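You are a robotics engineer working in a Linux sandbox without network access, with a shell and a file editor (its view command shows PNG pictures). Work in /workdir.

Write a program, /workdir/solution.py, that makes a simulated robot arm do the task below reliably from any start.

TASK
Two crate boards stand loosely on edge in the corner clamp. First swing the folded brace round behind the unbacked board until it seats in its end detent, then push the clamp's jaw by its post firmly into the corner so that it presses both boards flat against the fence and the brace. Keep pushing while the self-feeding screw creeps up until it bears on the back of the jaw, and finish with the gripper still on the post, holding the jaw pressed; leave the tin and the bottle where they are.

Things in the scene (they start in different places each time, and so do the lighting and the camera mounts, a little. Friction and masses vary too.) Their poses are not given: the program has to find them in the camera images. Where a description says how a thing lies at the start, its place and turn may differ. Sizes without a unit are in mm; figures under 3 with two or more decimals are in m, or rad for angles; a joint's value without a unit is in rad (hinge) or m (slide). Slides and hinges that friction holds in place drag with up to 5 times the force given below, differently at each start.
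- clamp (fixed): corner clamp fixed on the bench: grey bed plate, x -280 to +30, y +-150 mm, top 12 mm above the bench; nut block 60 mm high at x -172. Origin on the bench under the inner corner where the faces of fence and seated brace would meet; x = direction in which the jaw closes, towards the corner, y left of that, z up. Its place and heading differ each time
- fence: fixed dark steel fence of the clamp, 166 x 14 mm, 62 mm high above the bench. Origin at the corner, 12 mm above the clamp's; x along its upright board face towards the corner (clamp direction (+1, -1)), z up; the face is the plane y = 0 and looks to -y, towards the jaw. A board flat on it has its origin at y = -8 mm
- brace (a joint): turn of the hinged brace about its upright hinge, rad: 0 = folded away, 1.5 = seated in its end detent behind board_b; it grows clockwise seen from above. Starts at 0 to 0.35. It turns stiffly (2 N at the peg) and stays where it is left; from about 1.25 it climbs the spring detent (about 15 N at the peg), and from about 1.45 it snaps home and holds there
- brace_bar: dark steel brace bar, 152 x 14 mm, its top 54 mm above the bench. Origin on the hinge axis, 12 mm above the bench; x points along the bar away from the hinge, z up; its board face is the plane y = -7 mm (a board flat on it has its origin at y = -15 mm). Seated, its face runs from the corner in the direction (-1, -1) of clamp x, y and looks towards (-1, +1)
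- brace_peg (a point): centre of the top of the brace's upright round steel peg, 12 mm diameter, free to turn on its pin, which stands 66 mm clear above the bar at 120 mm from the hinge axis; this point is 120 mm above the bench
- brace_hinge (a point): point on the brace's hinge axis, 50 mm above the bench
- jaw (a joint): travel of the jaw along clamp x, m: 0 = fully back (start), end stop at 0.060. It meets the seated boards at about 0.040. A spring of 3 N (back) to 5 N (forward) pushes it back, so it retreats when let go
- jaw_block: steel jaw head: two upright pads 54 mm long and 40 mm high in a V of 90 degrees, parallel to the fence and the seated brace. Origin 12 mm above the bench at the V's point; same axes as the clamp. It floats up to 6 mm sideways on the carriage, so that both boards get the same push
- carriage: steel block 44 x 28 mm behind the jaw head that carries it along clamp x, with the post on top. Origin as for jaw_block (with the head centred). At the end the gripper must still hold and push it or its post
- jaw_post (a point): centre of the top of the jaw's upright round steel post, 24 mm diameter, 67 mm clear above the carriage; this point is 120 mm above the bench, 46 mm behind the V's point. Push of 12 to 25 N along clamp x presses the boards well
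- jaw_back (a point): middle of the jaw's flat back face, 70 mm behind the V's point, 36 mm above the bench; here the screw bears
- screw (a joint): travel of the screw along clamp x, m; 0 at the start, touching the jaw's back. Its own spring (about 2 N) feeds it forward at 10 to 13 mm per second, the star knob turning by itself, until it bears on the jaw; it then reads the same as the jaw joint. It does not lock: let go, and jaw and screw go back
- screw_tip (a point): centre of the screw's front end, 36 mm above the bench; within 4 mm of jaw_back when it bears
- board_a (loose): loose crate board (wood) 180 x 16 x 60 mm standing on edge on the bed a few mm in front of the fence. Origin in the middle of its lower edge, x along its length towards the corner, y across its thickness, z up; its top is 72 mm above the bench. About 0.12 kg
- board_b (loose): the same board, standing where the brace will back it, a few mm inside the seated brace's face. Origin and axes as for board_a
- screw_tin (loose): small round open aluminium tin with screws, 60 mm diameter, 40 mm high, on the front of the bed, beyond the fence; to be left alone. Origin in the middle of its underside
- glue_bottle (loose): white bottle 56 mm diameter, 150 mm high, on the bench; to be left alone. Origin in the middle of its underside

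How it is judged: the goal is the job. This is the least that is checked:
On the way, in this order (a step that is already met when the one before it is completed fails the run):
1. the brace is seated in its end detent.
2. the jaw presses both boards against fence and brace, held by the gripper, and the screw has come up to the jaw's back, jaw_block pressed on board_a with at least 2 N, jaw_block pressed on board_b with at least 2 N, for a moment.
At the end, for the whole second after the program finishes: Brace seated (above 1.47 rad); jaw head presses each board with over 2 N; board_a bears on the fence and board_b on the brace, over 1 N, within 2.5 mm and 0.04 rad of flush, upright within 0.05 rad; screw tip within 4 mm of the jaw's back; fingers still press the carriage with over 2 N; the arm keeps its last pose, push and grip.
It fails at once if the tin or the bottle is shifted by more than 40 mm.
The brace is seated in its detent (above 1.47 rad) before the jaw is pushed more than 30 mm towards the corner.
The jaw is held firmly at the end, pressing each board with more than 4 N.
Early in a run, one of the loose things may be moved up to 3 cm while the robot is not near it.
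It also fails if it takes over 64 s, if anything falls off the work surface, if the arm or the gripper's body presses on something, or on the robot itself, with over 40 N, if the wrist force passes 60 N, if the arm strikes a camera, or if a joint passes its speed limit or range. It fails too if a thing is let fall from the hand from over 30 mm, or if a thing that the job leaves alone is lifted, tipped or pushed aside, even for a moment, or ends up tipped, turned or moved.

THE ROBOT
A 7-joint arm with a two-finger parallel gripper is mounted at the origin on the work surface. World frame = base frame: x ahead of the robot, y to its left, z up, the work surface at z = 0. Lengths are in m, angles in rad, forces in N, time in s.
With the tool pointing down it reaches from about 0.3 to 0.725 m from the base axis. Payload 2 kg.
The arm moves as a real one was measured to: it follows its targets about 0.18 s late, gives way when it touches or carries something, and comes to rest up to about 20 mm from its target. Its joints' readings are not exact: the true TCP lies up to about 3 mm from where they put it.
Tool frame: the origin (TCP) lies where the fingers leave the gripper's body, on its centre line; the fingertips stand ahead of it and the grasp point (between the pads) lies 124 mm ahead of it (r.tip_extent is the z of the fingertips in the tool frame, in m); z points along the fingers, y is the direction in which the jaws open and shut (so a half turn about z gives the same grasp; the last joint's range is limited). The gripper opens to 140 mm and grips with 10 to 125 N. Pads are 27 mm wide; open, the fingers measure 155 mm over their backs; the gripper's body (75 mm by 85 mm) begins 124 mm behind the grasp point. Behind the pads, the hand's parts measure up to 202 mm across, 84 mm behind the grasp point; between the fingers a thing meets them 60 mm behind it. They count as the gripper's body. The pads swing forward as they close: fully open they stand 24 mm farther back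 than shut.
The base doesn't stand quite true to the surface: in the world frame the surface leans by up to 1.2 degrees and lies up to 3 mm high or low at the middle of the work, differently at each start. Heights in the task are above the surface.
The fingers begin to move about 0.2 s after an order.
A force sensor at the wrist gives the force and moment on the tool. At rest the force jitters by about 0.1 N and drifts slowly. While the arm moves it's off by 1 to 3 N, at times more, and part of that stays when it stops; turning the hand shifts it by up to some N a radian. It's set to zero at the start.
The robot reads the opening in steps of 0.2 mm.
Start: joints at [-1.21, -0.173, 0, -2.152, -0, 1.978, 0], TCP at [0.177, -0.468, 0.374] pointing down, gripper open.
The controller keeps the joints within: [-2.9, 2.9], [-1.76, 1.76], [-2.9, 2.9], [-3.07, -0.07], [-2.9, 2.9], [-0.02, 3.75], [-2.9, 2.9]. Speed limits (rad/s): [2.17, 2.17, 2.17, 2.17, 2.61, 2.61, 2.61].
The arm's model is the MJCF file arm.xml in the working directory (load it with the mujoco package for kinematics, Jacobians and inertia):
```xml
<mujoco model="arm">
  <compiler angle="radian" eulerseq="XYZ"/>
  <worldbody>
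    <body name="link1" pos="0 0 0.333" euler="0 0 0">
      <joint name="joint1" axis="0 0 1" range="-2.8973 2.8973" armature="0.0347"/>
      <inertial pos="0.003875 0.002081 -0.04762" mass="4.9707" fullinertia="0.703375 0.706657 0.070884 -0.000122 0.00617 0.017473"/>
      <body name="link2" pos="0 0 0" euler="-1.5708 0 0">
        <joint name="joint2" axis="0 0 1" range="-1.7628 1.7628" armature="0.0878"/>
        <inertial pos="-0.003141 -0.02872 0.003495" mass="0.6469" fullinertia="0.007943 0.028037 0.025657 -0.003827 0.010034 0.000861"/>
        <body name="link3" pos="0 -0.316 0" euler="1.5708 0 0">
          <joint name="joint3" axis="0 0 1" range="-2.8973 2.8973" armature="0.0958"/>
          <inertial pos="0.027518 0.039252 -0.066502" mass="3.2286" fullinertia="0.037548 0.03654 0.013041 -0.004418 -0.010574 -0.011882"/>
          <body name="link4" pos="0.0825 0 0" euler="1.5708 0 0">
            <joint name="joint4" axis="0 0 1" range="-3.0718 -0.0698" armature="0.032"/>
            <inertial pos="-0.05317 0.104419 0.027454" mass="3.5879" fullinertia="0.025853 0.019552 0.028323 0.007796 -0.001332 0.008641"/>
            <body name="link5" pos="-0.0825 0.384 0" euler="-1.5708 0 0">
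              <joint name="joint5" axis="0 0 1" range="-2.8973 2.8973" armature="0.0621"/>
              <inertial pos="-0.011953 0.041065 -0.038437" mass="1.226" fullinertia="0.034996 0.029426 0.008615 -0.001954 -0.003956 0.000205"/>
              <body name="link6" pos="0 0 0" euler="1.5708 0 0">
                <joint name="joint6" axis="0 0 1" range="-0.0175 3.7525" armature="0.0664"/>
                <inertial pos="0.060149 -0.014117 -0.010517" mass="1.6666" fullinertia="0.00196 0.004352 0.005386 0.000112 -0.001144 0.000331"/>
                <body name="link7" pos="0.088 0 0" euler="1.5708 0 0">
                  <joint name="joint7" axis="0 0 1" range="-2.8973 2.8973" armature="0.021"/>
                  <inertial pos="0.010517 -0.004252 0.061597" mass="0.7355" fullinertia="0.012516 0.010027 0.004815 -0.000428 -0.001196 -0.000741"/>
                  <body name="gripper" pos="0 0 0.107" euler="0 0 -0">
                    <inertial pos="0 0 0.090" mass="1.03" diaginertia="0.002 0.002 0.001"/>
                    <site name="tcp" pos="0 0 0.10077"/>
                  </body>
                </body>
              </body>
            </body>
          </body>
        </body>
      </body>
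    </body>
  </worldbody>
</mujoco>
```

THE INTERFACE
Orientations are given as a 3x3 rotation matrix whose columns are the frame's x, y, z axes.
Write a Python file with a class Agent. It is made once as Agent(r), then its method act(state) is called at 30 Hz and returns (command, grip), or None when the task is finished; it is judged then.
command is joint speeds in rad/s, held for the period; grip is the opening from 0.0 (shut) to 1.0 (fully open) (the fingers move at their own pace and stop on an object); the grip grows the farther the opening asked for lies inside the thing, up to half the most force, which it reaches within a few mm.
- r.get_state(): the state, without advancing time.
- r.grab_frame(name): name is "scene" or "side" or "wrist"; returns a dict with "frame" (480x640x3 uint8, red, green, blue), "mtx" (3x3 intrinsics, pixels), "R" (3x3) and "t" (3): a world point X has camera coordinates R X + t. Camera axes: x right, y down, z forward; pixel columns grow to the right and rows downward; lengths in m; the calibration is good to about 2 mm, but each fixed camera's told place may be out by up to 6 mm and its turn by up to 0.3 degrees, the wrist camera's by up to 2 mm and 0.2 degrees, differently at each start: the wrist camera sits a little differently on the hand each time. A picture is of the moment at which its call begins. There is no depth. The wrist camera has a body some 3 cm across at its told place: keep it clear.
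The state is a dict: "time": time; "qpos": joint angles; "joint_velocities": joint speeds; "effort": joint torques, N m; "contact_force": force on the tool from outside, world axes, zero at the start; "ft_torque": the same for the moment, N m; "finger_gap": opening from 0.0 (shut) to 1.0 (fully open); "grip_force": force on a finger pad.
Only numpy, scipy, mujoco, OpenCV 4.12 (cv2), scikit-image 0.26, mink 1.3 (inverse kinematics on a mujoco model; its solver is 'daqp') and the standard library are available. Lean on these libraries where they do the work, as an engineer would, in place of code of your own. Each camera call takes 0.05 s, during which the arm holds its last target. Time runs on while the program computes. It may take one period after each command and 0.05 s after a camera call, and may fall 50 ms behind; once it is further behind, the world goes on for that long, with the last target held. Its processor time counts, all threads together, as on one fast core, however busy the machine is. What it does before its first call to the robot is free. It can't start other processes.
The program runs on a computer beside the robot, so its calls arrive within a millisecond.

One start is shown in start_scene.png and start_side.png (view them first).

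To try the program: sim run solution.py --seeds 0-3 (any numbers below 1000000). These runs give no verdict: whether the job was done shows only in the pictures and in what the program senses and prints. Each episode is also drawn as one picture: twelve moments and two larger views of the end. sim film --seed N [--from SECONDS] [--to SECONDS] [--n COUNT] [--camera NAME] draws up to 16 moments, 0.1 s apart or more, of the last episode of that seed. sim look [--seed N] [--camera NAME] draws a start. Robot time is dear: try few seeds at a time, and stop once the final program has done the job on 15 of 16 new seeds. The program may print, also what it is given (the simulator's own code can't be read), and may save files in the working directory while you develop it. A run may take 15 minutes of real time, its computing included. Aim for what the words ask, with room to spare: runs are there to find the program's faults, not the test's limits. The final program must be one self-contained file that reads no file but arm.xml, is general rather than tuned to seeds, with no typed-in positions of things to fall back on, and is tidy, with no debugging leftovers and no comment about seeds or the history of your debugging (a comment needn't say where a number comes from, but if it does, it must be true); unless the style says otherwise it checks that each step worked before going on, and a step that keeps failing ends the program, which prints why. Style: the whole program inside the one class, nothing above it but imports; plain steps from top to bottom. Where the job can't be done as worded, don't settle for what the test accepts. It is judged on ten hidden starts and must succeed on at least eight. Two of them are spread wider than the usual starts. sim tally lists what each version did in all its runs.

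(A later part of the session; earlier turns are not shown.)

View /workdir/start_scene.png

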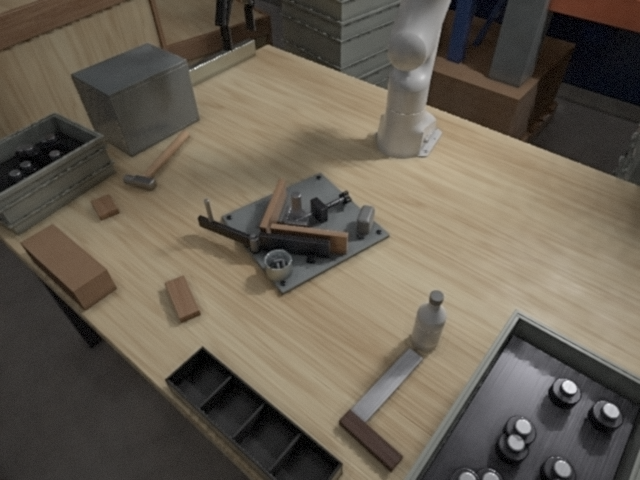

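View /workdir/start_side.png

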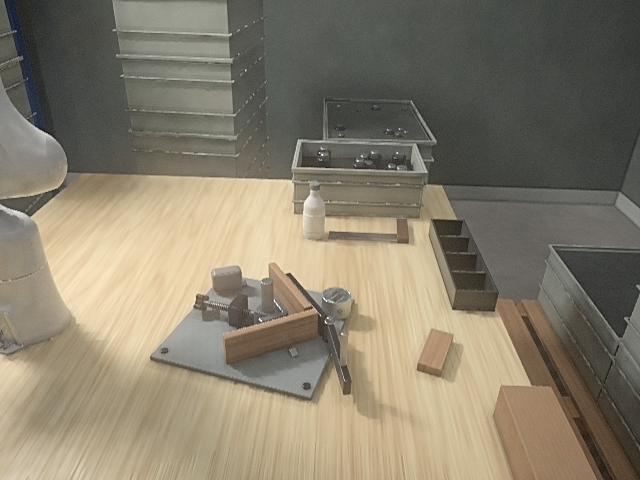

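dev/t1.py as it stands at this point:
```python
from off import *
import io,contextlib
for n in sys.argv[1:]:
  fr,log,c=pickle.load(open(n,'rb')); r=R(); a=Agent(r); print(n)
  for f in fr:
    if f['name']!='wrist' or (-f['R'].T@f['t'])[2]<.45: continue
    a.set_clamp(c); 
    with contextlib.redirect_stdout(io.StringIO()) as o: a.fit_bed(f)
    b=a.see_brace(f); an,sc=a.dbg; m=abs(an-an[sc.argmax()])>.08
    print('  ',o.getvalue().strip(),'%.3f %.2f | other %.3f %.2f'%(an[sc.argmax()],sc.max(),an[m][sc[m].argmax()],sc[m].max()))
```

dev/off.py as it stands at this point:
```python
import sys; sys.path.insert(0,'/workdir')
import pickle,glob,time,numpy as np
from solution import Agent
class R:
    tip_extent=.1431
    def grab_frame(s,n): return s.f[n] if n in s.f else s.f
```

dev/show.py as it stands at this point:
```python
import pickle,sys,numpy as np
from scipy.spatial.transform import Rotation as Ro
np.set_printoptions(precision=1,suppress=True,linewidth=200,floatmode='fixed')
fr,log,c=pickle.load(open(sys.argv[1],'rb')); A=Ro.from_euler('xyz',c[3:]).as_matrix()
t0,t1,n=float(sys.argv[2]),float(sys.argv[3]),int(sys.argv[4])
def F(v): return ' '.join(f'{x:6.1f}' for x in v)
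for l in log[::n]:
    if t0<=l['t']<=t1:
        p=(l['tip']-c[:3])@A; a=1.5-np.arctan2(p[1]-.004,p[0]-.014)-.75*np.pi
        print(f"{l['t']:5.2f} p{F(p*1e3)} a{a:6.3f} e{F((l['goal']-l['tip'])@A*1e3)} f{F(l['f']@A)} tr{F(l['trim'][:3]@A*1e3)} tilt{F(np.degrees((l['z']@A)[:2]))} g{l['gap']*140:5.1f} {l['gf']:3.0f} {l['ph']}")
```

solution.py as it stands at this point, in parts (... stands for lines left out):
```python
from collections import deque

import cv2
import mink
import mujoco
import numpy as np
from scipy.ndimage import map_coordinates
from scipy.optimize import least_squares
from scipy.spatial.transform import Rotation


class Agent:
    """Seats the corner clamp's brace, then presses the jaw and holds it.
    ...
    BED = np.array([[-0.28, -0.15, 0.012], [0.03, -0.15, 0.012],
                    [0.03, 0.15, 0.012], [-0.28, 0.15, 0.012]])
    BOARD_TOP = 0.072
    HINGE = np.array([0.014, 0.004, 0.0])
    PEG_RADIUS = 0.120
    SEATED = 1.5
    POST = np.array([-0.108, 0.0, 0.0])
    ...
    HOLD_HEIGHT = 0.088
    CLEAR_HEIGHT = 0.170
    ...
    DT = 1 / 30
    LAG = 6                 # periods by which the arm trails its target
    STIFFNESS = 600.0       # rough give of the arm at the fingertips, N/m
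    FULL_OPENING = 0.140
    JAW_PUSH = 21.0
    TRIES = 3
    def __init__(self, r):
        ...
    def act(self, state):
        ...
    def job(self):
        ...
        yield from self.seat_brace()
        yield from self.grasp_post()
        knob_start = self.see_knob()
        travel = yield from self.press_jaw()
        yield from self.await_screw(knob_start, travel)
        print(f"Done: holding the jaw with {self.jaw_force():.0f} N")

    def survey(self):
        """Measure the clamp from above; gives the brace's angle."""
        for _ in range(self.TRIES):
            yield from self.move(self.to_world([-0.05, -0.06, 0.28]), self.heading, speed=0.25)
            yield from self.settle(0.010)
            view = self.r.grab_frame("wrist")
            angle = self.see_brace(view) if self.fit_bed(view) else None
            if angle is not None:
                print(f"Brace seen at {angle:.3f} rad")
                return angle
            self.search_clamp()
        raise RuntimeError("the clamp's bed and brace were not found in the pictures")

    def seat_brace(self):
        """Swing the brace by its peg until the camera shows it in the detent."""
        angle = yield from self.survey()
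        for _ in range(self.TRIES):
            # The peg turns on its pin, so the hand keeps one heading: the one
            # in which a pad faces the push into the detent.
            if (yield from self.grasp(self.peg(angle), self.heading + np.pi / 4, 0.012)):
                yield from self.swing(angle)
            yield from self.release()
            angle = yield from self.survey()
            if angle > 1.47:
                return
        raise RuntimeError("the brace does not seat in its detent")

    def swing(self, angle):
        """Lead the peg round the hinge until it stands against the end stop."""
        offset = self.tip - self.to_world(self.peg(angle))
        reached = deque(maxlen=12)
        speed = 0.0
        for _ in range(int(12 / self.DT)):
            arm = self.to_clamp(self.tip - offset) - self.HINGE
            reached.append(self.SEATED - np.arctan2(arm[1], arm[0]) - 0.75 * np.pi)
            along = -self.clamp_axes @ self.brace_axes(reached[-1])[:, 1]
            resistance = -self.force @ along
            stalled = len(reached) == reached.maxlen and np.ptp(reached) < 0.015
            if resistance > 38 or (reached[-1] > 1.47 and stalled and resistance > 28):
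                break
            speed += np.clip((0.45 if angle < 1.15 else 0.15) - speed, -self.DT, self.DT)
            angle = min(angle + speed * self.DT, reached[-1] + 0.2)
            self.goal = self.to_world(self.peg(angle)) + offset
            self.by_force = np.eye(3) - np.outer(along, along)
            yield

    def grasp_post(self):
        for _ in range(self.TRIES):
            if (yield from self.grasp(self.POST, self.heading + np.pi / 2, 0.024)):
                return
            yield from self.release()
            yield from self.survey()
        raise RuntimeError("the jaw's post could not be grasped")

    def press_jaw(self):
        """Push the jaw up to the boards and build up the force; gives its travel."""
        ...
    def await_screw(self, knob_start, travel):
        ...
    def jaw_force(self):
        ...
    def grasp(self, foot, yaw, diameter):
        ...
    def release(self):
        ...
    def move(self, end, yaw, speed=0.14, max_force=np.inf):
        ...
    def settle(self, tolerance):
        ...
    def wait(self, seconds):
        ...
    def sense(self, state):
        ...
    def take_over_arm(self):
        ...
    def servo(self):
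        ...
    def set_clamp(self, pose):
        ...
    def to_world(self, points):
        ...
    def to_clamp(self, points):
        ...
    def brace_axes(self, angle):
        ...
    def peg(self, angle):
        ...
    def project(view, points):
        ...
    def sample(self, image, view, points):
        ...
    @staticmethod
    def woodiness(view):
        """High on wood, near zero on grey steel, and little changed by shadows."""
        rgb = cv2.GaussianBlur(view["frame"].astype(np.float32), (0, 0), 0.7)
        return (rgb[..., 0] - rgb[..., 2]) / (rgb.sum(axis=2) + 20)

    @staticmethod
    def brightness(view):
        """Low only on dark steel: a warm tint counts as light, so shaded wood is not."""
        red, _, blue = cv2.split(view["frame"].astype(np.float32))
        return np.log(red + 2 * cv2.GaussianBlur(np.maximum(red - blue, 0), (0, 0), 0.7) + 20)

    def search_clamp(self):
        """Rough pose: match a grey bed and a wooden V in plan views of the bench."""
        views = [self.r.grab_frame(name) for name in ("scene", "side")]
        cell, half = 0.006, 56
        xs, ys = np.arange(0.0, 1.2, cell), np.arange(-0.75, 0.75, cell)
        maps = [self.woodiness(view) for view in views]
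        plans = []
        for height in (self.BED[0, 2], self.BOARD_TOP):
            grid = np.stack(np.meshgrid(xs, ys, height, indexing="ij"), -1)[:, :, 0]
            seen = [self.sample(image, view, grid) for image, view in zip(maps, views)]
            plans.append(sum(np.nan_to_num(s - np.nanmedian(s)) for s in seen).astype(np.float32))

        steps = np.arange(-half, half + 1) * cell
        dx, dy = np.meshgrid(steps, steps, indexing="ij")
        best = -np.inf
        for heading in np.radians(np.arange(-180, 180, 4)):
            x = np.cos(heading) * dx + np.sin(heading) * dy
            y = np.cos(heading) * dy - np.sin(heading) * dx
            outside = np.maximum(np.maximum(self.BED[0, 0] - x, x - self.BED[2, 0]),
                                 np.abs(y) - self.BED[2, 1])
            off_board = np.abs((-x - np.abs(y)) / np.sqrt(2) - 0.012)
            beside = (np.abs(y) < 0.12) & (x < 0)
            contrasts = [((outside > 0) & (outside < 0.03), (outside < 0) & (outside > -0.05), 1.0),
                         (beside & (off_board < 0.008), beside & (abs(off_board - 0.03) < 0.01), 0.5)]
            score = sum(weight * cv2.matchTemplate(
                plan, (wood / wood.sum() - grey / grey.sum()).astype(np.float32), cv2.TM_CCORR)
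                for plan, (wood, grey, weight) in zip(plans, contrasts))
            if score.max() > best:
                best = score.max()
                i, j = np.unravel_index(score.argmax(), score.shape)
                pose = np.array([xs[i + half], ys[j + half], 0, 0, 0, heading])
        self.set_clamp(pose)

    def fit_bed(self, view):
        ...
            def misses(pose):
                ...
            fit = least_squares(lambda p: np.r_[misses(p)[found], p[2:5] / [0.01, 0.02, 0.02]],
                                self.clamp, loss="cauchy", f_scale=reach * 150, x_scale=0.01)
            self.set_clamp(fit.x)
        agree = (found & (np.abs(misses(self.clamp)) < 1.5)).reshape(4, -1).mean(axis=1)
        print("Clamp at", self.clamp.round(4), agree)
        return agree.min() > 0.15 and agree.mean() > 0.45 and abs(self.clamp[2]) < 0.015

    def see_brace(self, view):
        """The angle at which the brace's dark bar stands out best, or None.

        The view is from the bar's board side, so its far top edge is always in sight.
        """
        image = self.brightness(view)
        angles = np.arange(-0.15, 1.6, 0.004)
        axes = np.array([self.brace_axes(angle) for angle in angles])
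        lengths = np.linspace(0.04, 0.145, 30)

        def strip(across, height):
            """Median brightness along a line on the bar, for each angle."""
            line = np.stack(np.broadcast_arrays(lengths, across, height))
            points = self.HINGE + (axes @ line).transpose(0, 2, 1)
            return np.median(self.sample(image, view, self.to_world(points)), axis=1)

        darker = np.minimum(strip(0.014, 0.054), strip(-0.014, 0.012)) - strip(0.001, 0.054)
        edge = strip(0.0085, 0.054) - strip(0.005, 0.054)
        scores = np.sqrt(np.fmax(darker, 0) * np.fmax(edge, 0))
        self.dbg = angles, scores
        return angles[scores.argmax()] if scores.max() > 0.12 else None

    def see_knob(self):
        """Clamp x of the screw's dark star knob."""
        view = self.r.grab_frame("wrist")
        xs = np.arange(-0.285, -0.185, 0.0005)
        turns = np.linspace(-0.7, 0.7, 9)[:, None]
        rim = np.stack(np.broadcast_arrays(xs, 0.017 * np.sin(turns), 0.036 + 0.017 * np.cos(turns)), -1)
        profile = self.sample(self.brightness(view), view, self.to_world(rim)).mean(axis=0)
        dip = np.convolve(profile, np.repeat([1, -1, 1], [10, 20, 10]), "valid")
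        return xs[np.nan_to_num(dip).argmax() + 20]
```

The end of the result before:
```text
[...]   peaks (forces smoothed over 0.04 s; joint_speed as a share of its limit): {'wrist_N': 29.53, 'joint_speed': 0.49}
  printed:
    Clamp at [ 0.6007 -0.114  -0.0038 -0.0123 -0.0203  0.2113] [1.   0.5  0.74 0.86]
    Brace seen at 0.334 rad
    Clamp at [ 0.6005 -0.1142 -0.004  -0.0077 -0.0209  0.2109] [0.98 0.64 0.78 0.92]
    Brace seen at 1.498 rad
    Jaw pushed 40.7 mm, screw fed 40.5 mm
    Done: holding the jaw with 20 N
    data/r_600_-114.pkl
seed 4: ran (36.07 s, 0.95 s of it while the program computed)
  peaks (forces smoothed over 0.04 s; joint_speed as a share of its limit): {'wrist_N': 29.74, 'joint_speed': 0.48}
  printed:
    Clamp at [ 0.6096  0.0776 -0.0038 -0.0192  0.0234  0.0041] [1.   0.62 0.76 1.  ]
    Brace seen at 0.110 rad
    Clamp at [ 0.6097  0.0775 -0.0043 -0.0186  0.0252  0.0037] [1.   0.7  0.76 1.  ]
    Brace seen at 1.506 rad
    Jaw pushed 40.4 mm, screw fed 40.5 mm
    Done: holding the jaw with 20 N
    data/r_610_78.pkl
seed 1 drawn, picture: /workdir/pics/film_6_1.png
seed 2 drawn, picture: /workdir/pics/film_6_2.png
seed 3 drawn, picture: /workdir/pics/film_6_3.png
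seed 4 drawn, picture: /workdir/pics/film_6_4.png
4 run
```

```bash
cd /workdir; python dev/t1.py data/r_*.pkl; cat > dev/sheet.py <<'E'
import pickle,sys,numpy as np,cv2
rows=[]
for n in sys.argv[1:]:
    fr,log,c=pickle.load(open(n,'rb')); w=[f for f in fr if f['name']=='wrist']
    low=[f for f in w if (-f['R'].T@f['t'])[2]<.45] or w
    rows.append(np.hstack([f['frame'][:380,100:580,::-1] for f in (w[0],w[1],low[0],low[-1])]))
cv2.imwrite('m.png',np.vstack(rows))
E
python dev/sheet.py data/r_576_175.pkl data/r_606_-52.pkl data/r_600_-114.pkl data/r_610_78.pkl
```

View /workdir/m.png

```text
data/r_576_175.pkl
   Clamp at [ 0.5767  0.1753 -0.0032  0.004   0.0119  0.2687] [1.   0.3  0.88 0.98] 0.098 0.77 | other 0.758 0.11
   Clamp at [ 0.5762  0.1751 -0.0039  0.0125  0.0063  0.2672] [1.   0.32 0.84 0.96] 1.498 0.18 | other 1.578 0.09
data/r_600_-114.pkl
   Clamp at [ 0.6007 -0.114  -0.0037 -0.0128 -0.0209  0.2114] [1.   0.5  0.74 0.86] 0.334 0.69 | other 0.670 0.14
   Clamp at [ 0.6004 -0.1142 -0.0039 -0.008  -0.0221  0.211 ] [0.98 0.64 0.8  0.92] 1.498 0.48 | other 1.582 0.13
data/r_606_-52.pkl
   Clamp at [ 0.6059 -0.0523 -0.0093 -0.01    0.0169 -0.2418] [1.   0.54 0.84 1.  ] 0.206 0.66 | other 0.286 0.19
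   Clamp at [ 0.6058 -0.0524 -0.0096 -0.0067  0.0165 -0.2418] [1.   0.68 0.84 1.  ] 1.502 0.48 | other 1.418 0.07
data/r_610_78.pkl
   Clamp at [ 0.6096  0.0777 -0.0038 -0.0193  0.0233  0.0042] [1.   0.62 0.76 1.  ] 0.110 0.66 | other 0.030 0.10
   Clamp at [ 0.6097  0.0775 -0.0043 -0.0183  0.0253  0.0036] [1.   0.7  0.76 1.  ] 1.506 0.42 | other 1.398 0.05
data/r_658_48.pkl
   Clamp at [ 0.6583  0.0485 -0.0014 -0.0161  0.0059 -0.2851] [1.   0.58 0.74 0.98] 0.286 0.59 | other 1.518 0.19
   Clamp at [ 0.6582  0.0483 -0.0017 -0.0124  0.0065 -0.2855] [1.   0.58 0.8  0.96] 0.274 0.58 | other 1.526 0.19
   Clamp at [ 0.6583  0.0483 -0.0022 -0.0133  0.0084 -0.2861] [1.   0.64 0.82 0.98] 1.490 0.36 | other 1.398 0.20
```

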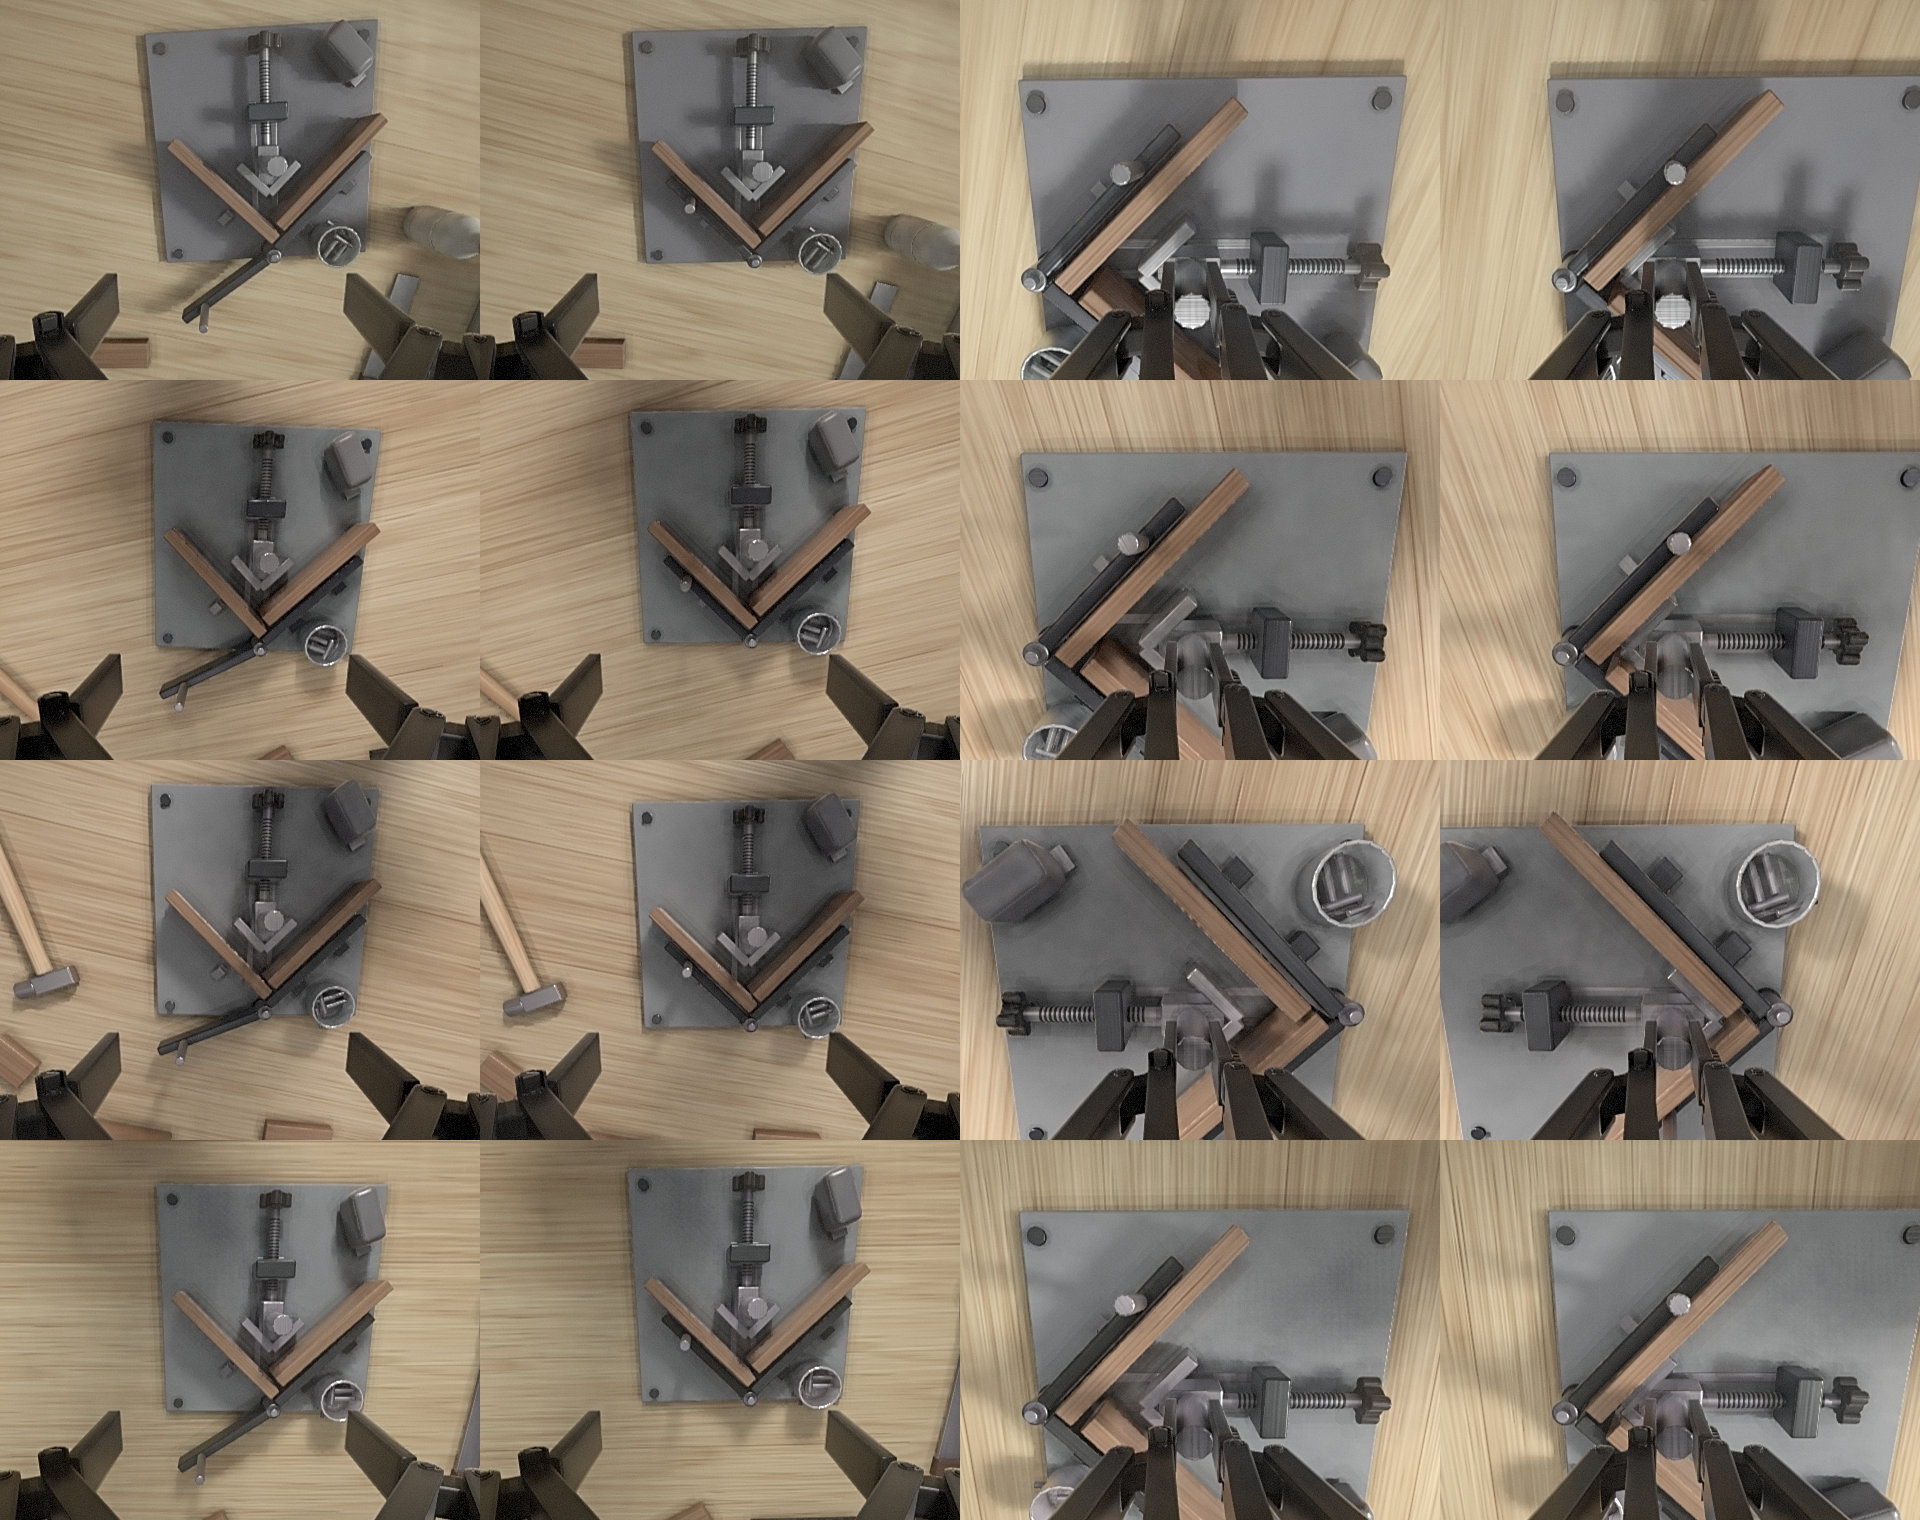

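```bash
cd /workdir; cat > dev/knob.py <<'E'
from off import *
import cv2
rows=[]
for n in sys.argv[1:]:
    fr,log,c=pickle.load(open(n,'rb')); r=R(); a=Agent(r); a.set_clamp(c)
    low=[f for f in fr if f['name']=='wrist' and (-f['R'].T@f['t'])[2]<.45]; row=[]
    for f in (low[0],low[1],low[-1]):
        g=np.mgrid[-.035:.035:.0003,-.29:-.1:.0003]; X=np.dstack([g[1],g[0],g[0]*0+.04]); uv=a.project(f,a.to_world(X)).astype(np.float32)
        o=cv2.remap(f['frame'][:,:,::-1],uv[...,0],uv[...,1],cv2.INTER_CUBIC); o[::6,33::67]=(0,255,0); o[117,::6]=(0,255,0); row.append(o)
    rows.append(np.hstack(row))
    sw=[l for l in log if l['ph'].endswith('swing')]; A=a.clamp_axes
    def ang(l): p=a.to_clamp(l['tip'])-a.HINGE; return 1.5-np.arctan2(p[1],p[0])-.75*np.pi
    an=np.array([ang(l) for l in sw]); F=np.array([np.linalg.norm(l['f']) for l in sw])
    rel=[l for l in log if l['ph'].endswith('release')]
    print(n,'start %.3f end %.3f unloaded %.3f fric %.1f detent %.1f'%(an[0],an[-1],ang(rel[-1]),np.median(F[(an>.6)&(an<1.1)]),F[an<1.47].max()),'unload s',len(rel)/30)
cv2.imwrite('m.png',np.vstack(rows))
E
python dev/knob.py data/r_*.pkl; python dev/show.py data/r_600_-114.pkl 15 64 9
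```

View /workdir/m.png

```text
data/r_576_175.pkl start 0.080 end 1.552 unloaded 1.534 fric 5.8 detent 16.0 unload s 2.066666666666667
data/r_600_-114.pkl start 0.325 end 1.529 unloaded 1.508 fric 8.5 detent 20.1 unload s 3.0
data/r_606_-52.pkl start 0.201 end 1.540 unloaded 1.522 fric 7.2 detent 17.8 unload s 2.2333333333333334
data/r_610_78.pkl start 0.104 end 1.541 unloaded 1.523 fric 9.1 detent 20.9 unload s 2.2
data/r_658_48.pkl start 0.278 end 1.538 unloaded 1.524 fric 9.6 detent 20.3 unload s 2.0
15.20 p -71.5  -77.4   88.4 a 1.524 e  -7.0    6.9    0.2 f  16.7  -13.8   -1.6 tr -55.3   38.6   -6.9 tilt  -0.6   -0.3 g  8.9  65 seat_brace/swing
15.50 p -71.6  -77.1   88.3 a 1.527 e -10.2   10.9    0.3 f  18.0  -16.2   -1.3 tr -57.5   44.1   -8.2 tilt  -0.5   -0.4 g  8.9  65 seat_brace/swing
15.80 p -71.7  -76.7   88.2 a 1.530 e -12.6   13.9    0.4 f  20.3  -20.1   -1.8 tr -56.7   45.0   -9.9 tilt  -0.1   -0.6 g  8.9  65 seat_brace/release
16.10 p -71.5  -77.2   88.3 a 1.526 e -12.8   14.4    0.3 f  19.0  -18.0   -1.2 tr -36.2   24.8  -11.6 tilt  -0.1   -0.6 g  8.9  65 seat_brace/release
16.40 p -71.2  -77.8   88.5 a 1.520 e -13.0   15.0    0.1 f  11.1  -10.2    3.1 tr -21.5   11.3  -10.2 tilt  -2.2    0.7 g  8.9  65 seat_brace/release
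16.70 p -71.0  -78.2   88.8 a 1.517 e -13.2   15.4   -0.2 f   5.9   -5.2    3.3 tr -13.7    4.3   -6.7 tilt  -3.4    1.5 g  8.9  67 seat_brace/release
17.00 p -71.0  -78.3   88.8 a 1.516 e -13.3   15.5   -0.2 f   5.0   -3.6    2.0 tr  -8.6    0.2   -4.3 tilt  -3.5    1.5 g  8.9  67 seat_brace/release
17.30 p -70.8  -78.4   88.9 a 1.514 e -13.5   15.7   -0.3 f   4.1   -2.6    1.4 tr  -3.8   -2.9   -2.8 tilt  -3.3    1.6 g  8.9  67 seat_brace/release
17.60 p -70.5  -78.6   88.9 a 1.511 e -13.8   15.8   -0.3 f   1.4   -0.8    1.9 tr  -1.2   -4.5   -1.2 tilt  -3.2    1.7 g  8.9  67 seat_brace/release
17.90 p -70.3  -78.6   88.9 a 1.510 e -13.9   15.8   -0.3 f   0.9   -0.5    1.9 tr  -0.3   -5.0    1.1 tilt  -2.7    1.4 g  8.9  66 seat_brace/release
18.20 p -70.2  -78.6   88.9 a 1.510 e -14.1   15.8   -0.3 f   1.8   -1.4    0.8 tr   1.1   -6.0    2.3 tilt  -1.9    0.9 g  8.9  65 seat_brace/release
18.50 p -70.1  -78.7   88.9 a 1.509 e -14.2   15.9   -0.3 f   1.9   -1.3    0.6 tr   3.1   -7.3    3.0 tilt  -1.7    0.8 g  8.9  65 seat_brace/release
18.80 p -70.0  -78.7   89.0 a 1.508 e -14.2   15.9   -0.3 f   1.5   -0.9    0.6 tr   4.8   -8.5    3.6 tilt  -1.6    0.7 g  8.9  65 seat_brace/release/wait
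19.10 p -72.6  -77.0   86.7 a 1.534 e -11.7   14.2    1.9 f  -0.1   -0.0    0.1 tr   5.8   -9.1    4.0 tilt  -1.8    0.9 g 39.5   0 seat_brace/release/wait
19.40 p -75.5  -75.1   85.2 a 1.561 e   0.2   -0.1    2.1 f  -0.0   -0.2    0.1 tr  -3.3    3.3    7.5 tilt  -2.1    1.0 g 56.0   0 seat_brace/release/move
19.70 p -73.5  -76.3   94.3 a 1.543 e  -1.7    1.2   36.5 f   0.2   -0.1   -0.7 tr  -3.2    3.2    7.6 tilt  -1.4    0.6 g 56.0   0 seat_brace/release/move
20.00 p -76.1  -74.2  142.6 a 1.570 e   0.9   -0.6   27.4 f  -0.7    0.1    0.2 tr  -4.0    3.7   11.7 tilt  -0.7    0.2 g 56.0   0 seat_brace/release/move
20.30 p -77.7  -72.9  180.8 a 1.588 e   7.3    1.0   10.2 f  -0.4    0.2    0.9 tr  -2.7    2.7   10.0 tilt  -0.5    0.1 g 61.8   0 seat_brace/survey/move
20.60 p -73.5  -70.9  203.7 a 1.577 e  14.4    6.3   35.9 f  -0.4   -0.4   -0.0 tr   0.6    2.6    8.3 tilt  -1.1    0.5 g136.7   0 seat_brace/survey/move
20.90 p -56.0  -62.0  254.0 a 1.530 e   5.7    2.8   23.2 f   0.4   -0.1    0.5 tr   2.7    3.0   10.0 tilt  -1.1    0.5 g140.0   0 seat_brace/survey/move
21.20 p -48.0  -57.8  286.0 a 1.502 e  -1.5   -0.8   -5.6 f   0.6    0.4    1.1 tr   2.1    2.4    8.5 tilt  -0.8    0.3 g140.0   0 seat_brace/survey/settle/wait
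21.55 p -48.5  -57.5  283.5 a 1.508 e  -1.8   -0.3   -4.6 f   0.2    0.3    0.2 tr   1.4    1.9    5.3 tilt  -1.1    0.5 g140.0   0 grasp_post/grasp/move
21.85 p -49.5  -57.0  279.8 a 1.520 e  -7.5    5.9  -13.5 f   0.5    0.0    0.3 tr   0.5    1.6    3.8 tilt  -1.4    0.7 g 92.7   0 grasp_post/grasp/move
22.15 p -55.8  -51.7  260.6 a 1.612 e -12.5   12.0  -15.8 f   0.6   -0.3    0.0 tr  -1.2    3.0    1.9 tilt  -2.2    1.1 g 64.0   0 grasp_post/grasp/move
22.45 p -67.1  -38.2  234.5 a 1.806 e -14.7   11.9  -15.0 f   0.2    0.4    0.3 tr  -4.8    5.3    2.9 tilt  -1.9    0.9 g 64.0   0 grasp_post/grasp/move
22.75 p -85.0  -21.7  211.4 a 2.031 e  -9.6    8.3  -16.1 f   0.9   -0.0    0.8 tr  -6.7    6.0    3.3 tilt  -1.4    0.7 g 64.0   0 grasp_post/grasp/move
23.05 p-100.3   -8.2  187.8 a 2.179 e  -3.9    4.4  -10.6 f   0.7    0.0    0.2 tr  -6.3    5.4    3.3 tilt  -1.3    0.6 g 64.0   0 grasp_post/grasp/move
23.35 p-109.2    0.0  171.7 a 2.253 e   1.2   -0.0   -1.7 f   0.9   -0.0    0.0 tr  -4.6    4.3    4.0 tilt  -1.2    0.5 g 64.0   0 grasp_post/grasp/move
23.65 p-110.9    1.6  168.6 a 2.266 e   2.9   -1.6    1.4 f   0.8    0.0    0.0 tr  -2.8    3.3    5.0 tilt  -1.2    0.5 g 64.0   0 grasp_post/grasp/settle/wait
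23.95 p-110.4    1.7  169.1 a 2.267 e   2.4   -1.7    0.9 f   0.7    0.1    0.3 tr  -1.2    2.4    5.6 tilt  -1.1    0.5 g 64.0   0 grasp_post/grasp/settle
24.25 p-110.0    2.4  169.1 a 2.272 e   2.0   -2.4    0.9 f   0.7    0.0    0.1 tr   0.1    1.1    6.1 tilt  -1.1    0.4 g 64.0   0 grasp_post/grasp/settle
24.55 p-109.9    2.5  169.1 a 2.274 e   1.9   -2.5    0.9 f   0.7    0.0    0.2 tr   1.2   -0.4    6.6 tilt  -1.1    0.4 g 64.0   0 grasp_post/grasp/settle
24.85 p-109.6    2.4  169.4 a 2.273 e   1.6   -2.4    0.6 f   0.6    0.1    0.1 tr   2.3   -1.9    7.1 tilt  -1.1    0.4 g 64.0   0 grasp_post/grasp/settle
25.15 p-108.8    2.0  170.1 a 2.269 e   0.8   -2.0  -17.8 f   0.1    0.1    0.1 tr   3.0   -3.2    6.9 tilt  -0.9    0.4 g 64.0   0 grasp_post/grasp/move
25.45 p-105.0   -0.0  152.4 a 2.251 e  -3.0    0.0  -35.5 f   0.3    0.0    1.1 tr   2.1   -3.7    1.5 tilt  -0.7    0.3 g 64.0   0 grasp_post/grasp/move
25.75 p-105.9    0.3  106.8 a 2.255 e  -2.1   -0.3  -16.5 f   0.1   -0.2   -0.0 tr   0.5   -3.7   -2.2 tilt  -1.2    0.5 g 64.0   0 grasp_post/grasp/move
26.05 p-107.3    0.9   83.3 a 2.260 e  -0.7   -0.9    4.7 f   0.1   -0.2   -1.0 tr  -0.2   -4.1   -0.5 tilt  -1.5    0.7 g 64.0   0 grasp_post/grasp/settle/wait
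26.35 p-106.7    0.4   83.3 a 2.255 e  -1.3   -0.4    4.7 f   0.1    0.0    0.1 tr  -0.9   -4.5    2.4 tilt  -1.4    0.6 g 64.0   0 grasp_post/grasp/settle
26.65 p-106.4    0.1   83.8 a 2.253 e  -1.6   -0.1    4.2 f  -0.0   -0.0    0.0 tr  -1.8   -4.7    5.1 tilt  -1.3    0.5 g 64.0   0 grasp_post/grasp/settle
26.95 p-105.2   -0.9   86.7 a 2.244 e  -2.8    0.9    1.3 f   0.2   -0.1   -0.1 tr  -3.1   -4.4    6.7 tilt  -1.1    0.4 g 64.0   0 grasp_post/grasp/settle
27.25 p-104.6   -1.5   88.2 a 2.239 e  -3.4    1.5   -0.2 f   0.1   -0.1   -0.1 tr  -5.1   -3.6    6.9 tilt  -0.9    0.3 g 64.0   0 grasp_post/grasp/settle
27.55 p-105.6   -1.1   87.9 a 2.243 e  -2.4    1.1    0.1 f  -0.0   -0.0   -0.2 tr  -6.8   -2.8    6.8 tilt  -1.0    0.3 g 64.0   0 grasp_post/grasp/settle
27.85 p-106.6   -0.6   87.8 a 2.247 e  -1.4    0.6    0.2 f  -0.1    0.0    0.2 tr  -7.3   -2.7    6.9 tilt  -1.0    0.3 g 64.0   0 grasp_post/grasp/wait
28.15 p-106.9   -0.6   88.2 a 2.247 e  -1.1    0.6   -0.2 f   0.9    0.3   -3.7 tr  -7.1   -2.6    5.8 tilt  -1.0    0.3 g 21.3  64 grasp_post/grasp/wait
28.45 p-106.8   -0.6   88.2 a 2.247 e  -1.2    0.6   -0.2 f   1.3    0.3   -1.9 tr  -5.8   -2.3    4.0 tilt  -1.0    0.3 g 21.3  64 grasp_post/grasp/wait
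28.75 p-106.9   -0.6   88.2 a 2.247 e  -1.1    0.6   -0.2 f   1.3    0.3   -2.0 tr  -4.5   -1.9    2.0 tilt  -1.0    0.3 g 21.3  64 grasp_post/grasp/wait
29.10 p-106.8   -0.6   88.2 a 2.248 e  -1.2    0.6   -0.2 f   0.8   -0.1   -1.0 tr   1.9   -1.7    0.4 tilt  -1.0    0.3 g 21.3  64 press_jaw
29.40 p-106.4   -0.5   88.2 a 2.248 e  -1.6    0.5   -0.2 f  -2.1   -0.6    1.6 tr  10.9   -2.4    0.7 tilt  -1.0    0.3 g 21.3  64 press_jaw
29.70 p-102.2   -0.6   88.2 a 2.246 e  -5.8    0.6   -0.2 f  -3.9    0.0    1.4 tr  19.9   -2.6    2.5 tilt  -1.1    0.4 g 21.3  64 press_jaw
30.00 p -94.1   -0.6   88.3 a 2.243 e -13.9    0.6   -0.3 f  -4.1    0.3    1.0 tr  28.9   -2.3    3.6 tilt  -1.2    0.4 g 21.3  64 press_jaw
30.30 p -85.8   -0.6   88.3 a 2.239 e -22.2    0.6   -0.3 f  -4.6    0.4    0.4 tr  37.9   -1.8    4.2 tilt  -1.3    0.5 g 21.3  64 press_jaw
30.60 p -77.5   -0.6   88.3 a 2.235 e -30.5    0.6   -0.3 f  -4.8    0.1    0.0 tr  46.9   -1.7    4.4 tilt  -1.3    0.5 g 21.3  64 press_jaw
30.90 p -69.8   -0.6   88.3 a 2.231 e -38.2    0.6   -0.3 f  -5.4    0.2    0.4 tr  55.9   -1.6    4.8 tilt  -1.4    0.5 g 21.3  64 press_jaw
31.20 p -66.7   -0.5   88.4 a 2.229 e -41.3    0.5   -0.4 f  -9.0    0.0    0.7 tr  64.9   -1.6    5.4 tilt  -1.8    0.7 g 21.3  65 press_jaw
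31.50 p -66.6   -0.5   88.5 a 2.230 e -41.4    0.5   -0.5 f -13.2    0.2    1.3 tr  73.6   -1.5    6.6 tilt  -2.2    0.9 g 21.3  66 press_jaw
31.80 p -66.4   -0.5   88.6 a 2.229 e -41.6    0.5   -0.6 f -16.2    0.1    1.5 tr  79.6   -1.3    8.0 tilt  -2.4    0.8 g 21.3  67 press_jaw
32.10 p -66.3   -0.5   88.6 a 2.229 e -41.7    0.5   -0.6 f -17.0   -0.3    0.9 tr  83.8   -1.4    9.2 tilt  -2.4    0.8 g 21.3  68 press_jaw
32.40 p -66.3   -0.5   88.6 a 2.229 e -41.7    0.5   -0.6 f -17.3   -0.5    0.3 tr  87.6   -1.8    9.7 tilt  -2.4    0.8 g 21.3  68 press_jaw
32.70 p -66.2   -0.5   88.6 a 2.229 e -41.8    0.5   -0.6 f -18.4   -0.3    0.5 tr  90.9   -2.3   10.0 tilt  -2.4    0.8 g 21.3  68 press_jaw
33.00 p -66.0   -0.6   88.7 a 2.228 e -42.0    0.6   -0.7 f -20.0    0.3    1.0 tr  92.5   -2.3   10.8 tilt  -2.4    0.7 g 21.3  68 await_screw/wait
33.30 p -65.9   -0.6   88.7 a 2.227 e -42.1    0.6   -0.7 f -21.6    1.0    2.3 tr  92.6   -1.6   12.3 tilt  -2.3    0.7 g 21.3  68 await_screw/wait
33.60 p -65.8   -0.7   88.7 a 2.227 e -42.2    0.7   -0.7 f -22.0    1.0    3.5 tr  91.4   -0.4   15.9 tilt  -2.1    0.6 g 21.3  67 await_screw/wait
33.95 p -65.7   -0.7   88.7 a 2.227 e -42.3    0.7   -0.7 f -20.0    0.1    1.4 tr  91.5    0.1   18.1 tilt  -1.7    0.4 g 21.3  66 await_screw/wait
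34.25 p -65.7   -0.7   88.7 a 2.226 e -42.3    0.7   -0.7 f -19.8   -0.1    0.9 tr  92.7    0.0   19.3 tilt  -1.6    0.4 g 21.3  65 await_screw/wait
34.55 p -65.6   -0.7   88.7 a 2.226 e -42.4    0.7   -0.7 f -19.9    0.0    0.7 tr  93.9    0.1   20.0 tilt  -1.5    0.4 g 21.3  65 await_screw/wait
```

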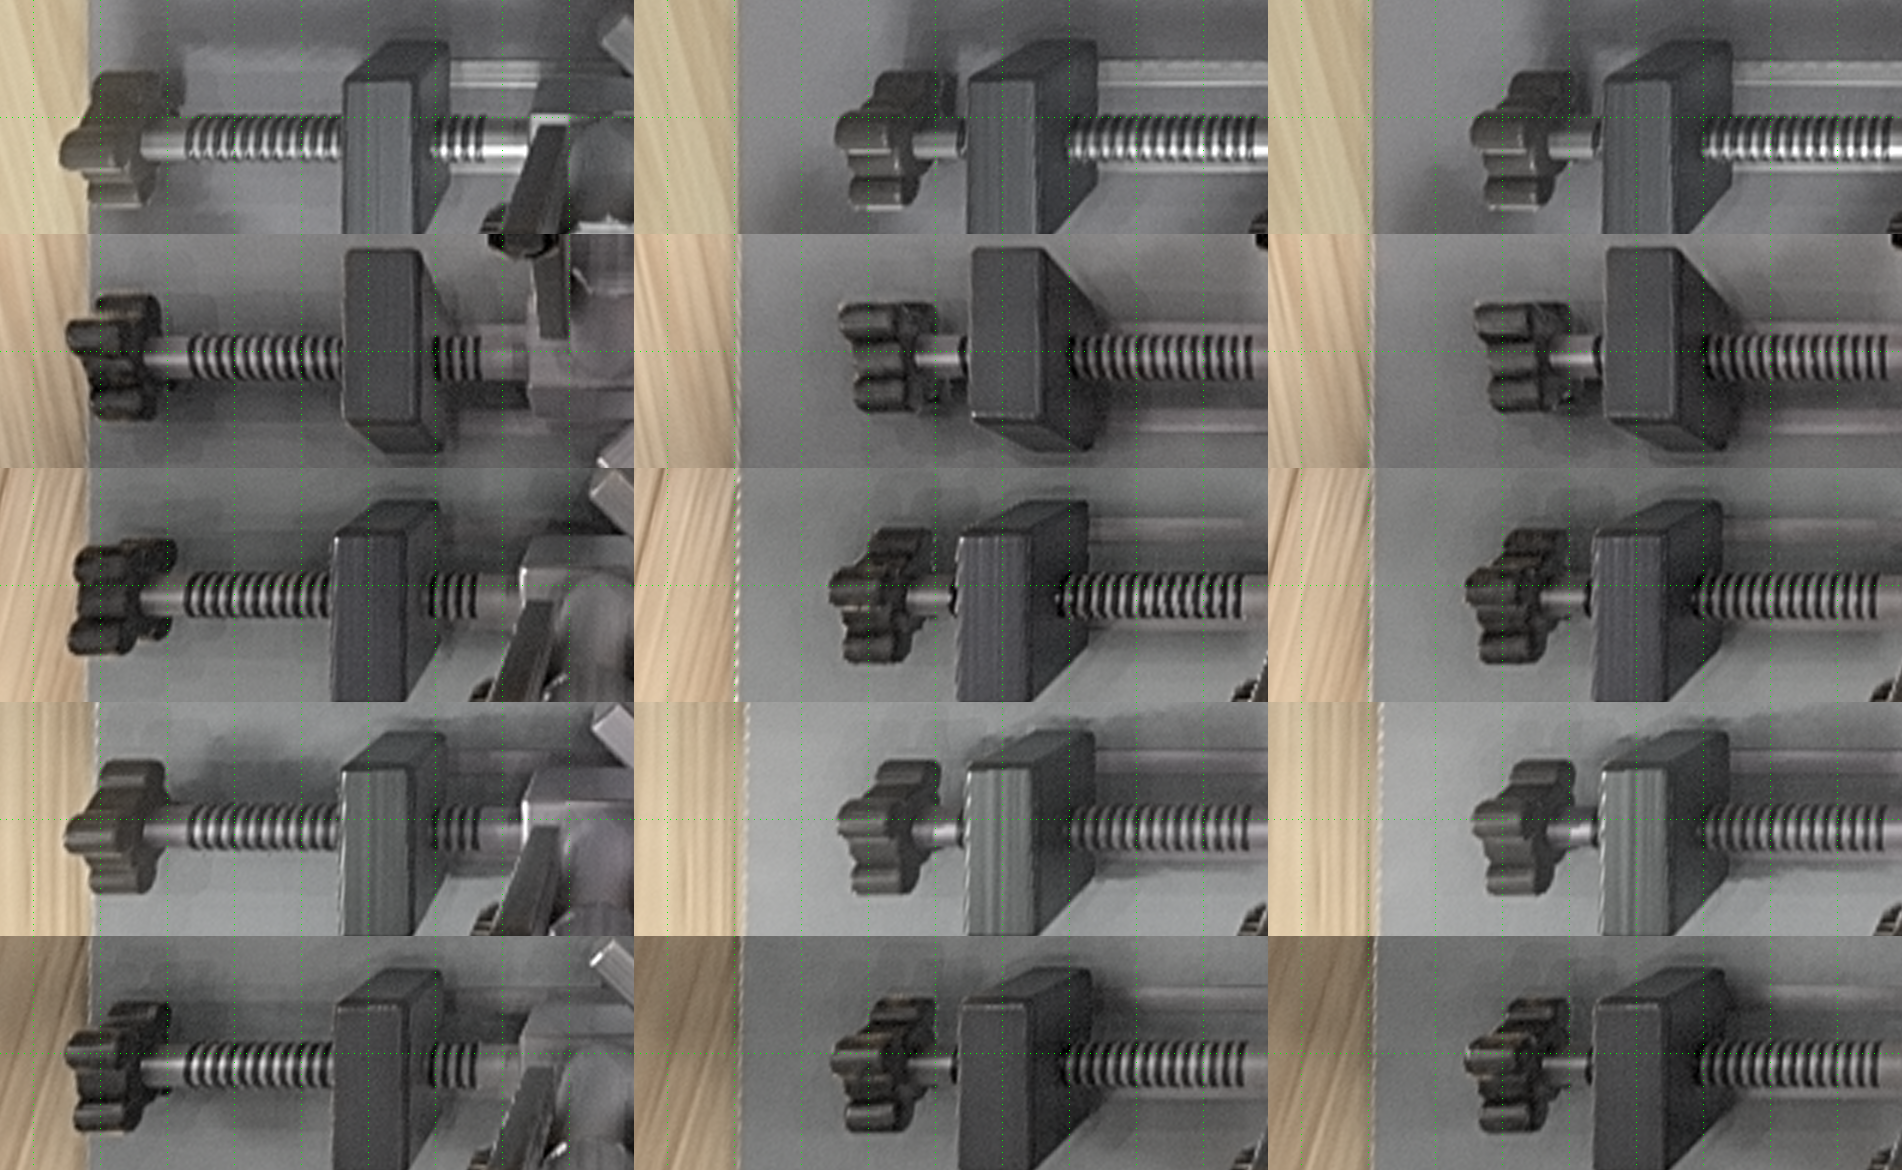

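```bash
cd /workdir; python - <<'E'
s=open('solution.py').read()
def between(a,b,new):
    global s
    i=s.index(a); j=s.index(b,i) if b else len(s); s=s[:i]+new+s[j:]
def rep(a,b):
    global s
    assert s.count(a)==1,a; s=s.replace(a,b)
rep("import map_coordinates","import map_coordinates, uniform_filter1d")
between('''    def brightness(view):''','    def search_clamp','''    def brightness(view, warmth=0.0):
        """Log brightness; with warmth, shaded wood counts as lighter than steel."""
        red, _, blue = cv2.split(view["frame"].astype(np.float32))
        return np.log(red + warmth * cv2.GaussianBlur(np.maximum(red - blue, 0), (0, 0), 0.7) + 20)

''')
between("    def see_brace(self, view):",None,'''    def see_brace(self, view):
        """The angle at which the brace stands out best, or None if it does nowhere.

        The view is from the bar's board side, so its far top edge is always in sight.
        """
        angles = np.arange(-0.15, 1.6, 0.004)
        axes = np.array([self.brace_axes(angle) for angle in angles])
        tinted, plain = self.brightness(view, warmth=2.0), self.brightness(view)

        def level(image, x, y, z):
            """For each angle, the median over some points of the bar's frame."""
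            points = self.HINGE + (axes @ np.broadcast_arrays(x, y, z)).transpose(0, 2, 1)
            return np.median(self.sample(image, view, self.to_world(points)), axis=1)

        def strip(y, z):
            return level(tinted, np.linspace(0.04, 0.145, 30), y, z)

        def ring(radius):
            turns = np.linspace(0, 2 * np.pi, 16, endpoint=False)
            return level(plain, self.PEG_RADIUS + radius * np.cos(turns), radius * np.sin(turns), 0.120)

        dark_bar = np.minimum(strip(0.014, 0.054), strip(-0.014, 0.012)) - strip(0.001, 0.054)
        sharp_edge = strip(0.0085, 0.054) - strip(0.005, 0.054)
        bright_peg = ring(0.003) - ring(0.008)
        scores = np.sqrt(np.fmax(dark_bar, 0) * np.fmax(sharp_edge, 0)) + 0.3 * np.fmax(bright_peg, 0)
        self.dbg = angles, scores
        return angles[scores.argmax()] if scores.max() > 0.28 else None

    def see_knob(self):
        """Clamp x of the screw's star knob: a dark band between lighter ones."""
        view = self.r.grab_frame("wrist")
        xs = np.arange(-0.28, -0.185, 0.0005)
        turns = np.linspace(-0.7, 0.7, 9)[:, None]
        rim = np.stack(np.broadcast_arrays(xs, 0.017 * np.sin(turns), 0.036 + 0.017 * np.cos(turns)), -1)
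        profile = self.sample(self.brightness(view), view, self.to_world(rim)).mean(axis=0)
        band, flank = uniform_filter1d(profile, 24), uniform_filter1d(profile, 8)
        dip = np.minimum(flank[:-48], flank[48:]) - band[24:-24]
        self.dbg = xs[24:-24], dip
        return xs[np.nan_to_num(dip).argmax() + 24]
''')
between("    def survey(self):","    def grasp_post",'''    def survey(self):
        """Measure the clamp from above; gives the picture taken."""
        for _ in range(self.TRIES):
            yield from self.move(self.to_world([-0.05, -0.06, 0.28]), self.heading, speed=0.25)
            yield from self.settle(0.010)
            view = self.r.grab_frame("wrist")
            if self.fit_bed(view):
                return view
            self.search_clamp()
        raise RuntimeError("the clamp's bed was not found in the pictures")

    def seat_brace(self):
        """Swing the brace by its peg, let go, and check that it stays in the detent."""
        angle = self.see_brace((yield from self.survey()))
        for _ in range(self.TRIES):
            if angle is None:
                raise RuntimeError("the brace was not found in the picture")
            # The peg turns on its pin, so the hand keeps one heading: the one
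            # in which a pad faces the push into the detent.
            held = yield from self.grasp(self.peg(angle), self.heading + np.pi / 4, 0.012)
            felt_stop = held and (yield from self.swing(angle))
            yield from self.release()
            angle = self.see_brace((yield from self.survey()))
            print(f"Brace: end stop felt: {felt_stop}, angle seen: {angle and round(angle, 3)}")
            # The board's shadow can hide the seated bar; then the feel decides.
            if felt_stop if angle is None else angle > 1.47:
                return
        raise RuntimeError("the brace does not seat in its detent")

    def swing(self, angle):
        """Lead the peg round the hinge; tells whether it came to the end stop."""
        offset = self.tip - self.to_world(self.peg(angle))
        reached = deque(maxlen=12)
        speed = 0.0
        for _ in range(int(12 / self.DT)):
            x, y, _ = self.to_clamp(self.tip - offset) - self.HINGE
            reached.append(self.SEATED - np.arctan2(y, x) - 0.75 * np.pi)
            along = -self.clamp_axes @ self.brace_axes(reached[-1])[:, 1]
            resistance = -self.force @ along
            if reached[-1] > 1.49 and np.ptp(reached) < 0.015 and resistance > 28:
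                return True
            if resistance > 36:
                break
            speed += np.clip((0.45 if angle < 1.15 else 0.15) - speed, -self.DT, self.DT)
            angle = min(angle + speed * self.DT, reached[-1] + 0.2)
            self.goal = self.to_world(self.peg(angle)) + offset
            self.by_force = np.eye(3) - np.outer(along, along)
            yield
        return False

''')
open('solution.py','w').write(s)
E
cat >> dev/t1.py <<'E'
  a.set_clamp(c); o=[]
  low=[f for f in fr if f['name']=='wrist' and (-f['R'].T@f['t'])[2]<.45]
  for f in low[:2]+low[-1:]:
    r.f=f; k=a.see_knob(); x,d=a.dbg; o.append('%.1f (%.2f/%.2f)'%(k*1e3,d.max(),d[abs(x-k)>.008].max()))
  print('   knob',*o)
E
cat >> dev/t1.py <<'E'
E
python dev/t1.py data/r_*.pkl
```

```text
data/r_576_175.pkl
   Clamp at [ 0.5767  0.1753 -0.0032  0.004   0.0119  0.2687] [1.   0.3  0.88 0.98] 0.098 0.77 | other 0.210 0.17
   Clamp at [ 0.5762  0.1751 -0.0039  0.0125  0.0063  0.2672] [1.   0.32 0.84 0.96] 1.498 0.28 | other 1.578 0.13
   knob -244.0 (0.17/-0.00) -200.0 (0.17/-0.03) -201.0 (0.22/-0.03)
data/r_600_-114.pkl
   Clamp at [ 0.6007 -0.114  -0.0037 -0.0128 -0.0209  0.2114] [1.   0.5  0.74 0.86] 0.334 0.70 | other 0.670 0.15
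   Clamp at [ 0.6004 -0.1142 -0.0039 -0.008  -0.0221  0.211 ] [0.98 0.64 0.8  0.92] 1.498 0.65 | other 1.582 0.13
   knob -246.0 (0.40/0.06) -205.5 (0.28/0.02) -205.5 (0.25/0.03)
data/r_606_-52.pkl
   Clamp at [ 0.6059 -0.0523 -0.0093 -0.01    0.0169 -0.2418] [1.   0.54 0.84 1.  ] 0.210 0.71 | other 0.290 0.18
   Clamp at [ 0.6058 -0.0524 -0.0096 -0.0067  0.0165 -0.2418] [1.   0.68 0.84 1.  ] 1.502 0.59 | other 1.418 0.07
   knob -246.0 (0.24/0.04) -208.0 (0.38/-0.00) -207.5 (0.38/-0.02)
data/r_610_78.pkl
   Clamp at [ 0.6096  0.0777 -0.0038 -0.0193  0.0233  0.0042] [1.   0.62 0.76 1.  ] 0.110 0.66 | other 0.030 0.10
   Clamp at [ 0.6097  0.0775 -0.0043 -0.0183  0.0253  0.0036] [1.   0.7  0.76 1.  ] 1.506 0.56 | other 1.398 0.05
   knob -244.5 (0.36/0.01) -205.5 (0.37/0.05) -205.0 (0.36/0.03)
data/r_658_48.pkl
   Clamp at [ 0.6583  0.0485 -0.0014 -0.0161  0.0059 -0.2851] [1.   0.58 0.74 0.98] 0.286 0.62 | other 1.518 0.19
   Clamp at [ 0.6582  0.0483 -0.0017 -0.0124  0.0065 -0.2855] [1.   0.58 0.8  0.96] 0.274 0.61 | other 1.526 0.19
   Clamp at [ 0.6583  0.0483 -0.0022 -0.0133  0.0084 -0.2861] [1.   0.64 0.82 0.98] 1.490 0.52 | other 1.398 0.20
   knob -246.5 (0.33/0.08) -206.5 (0.37/-0.00) -206.5 (0.37/0.02)
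```

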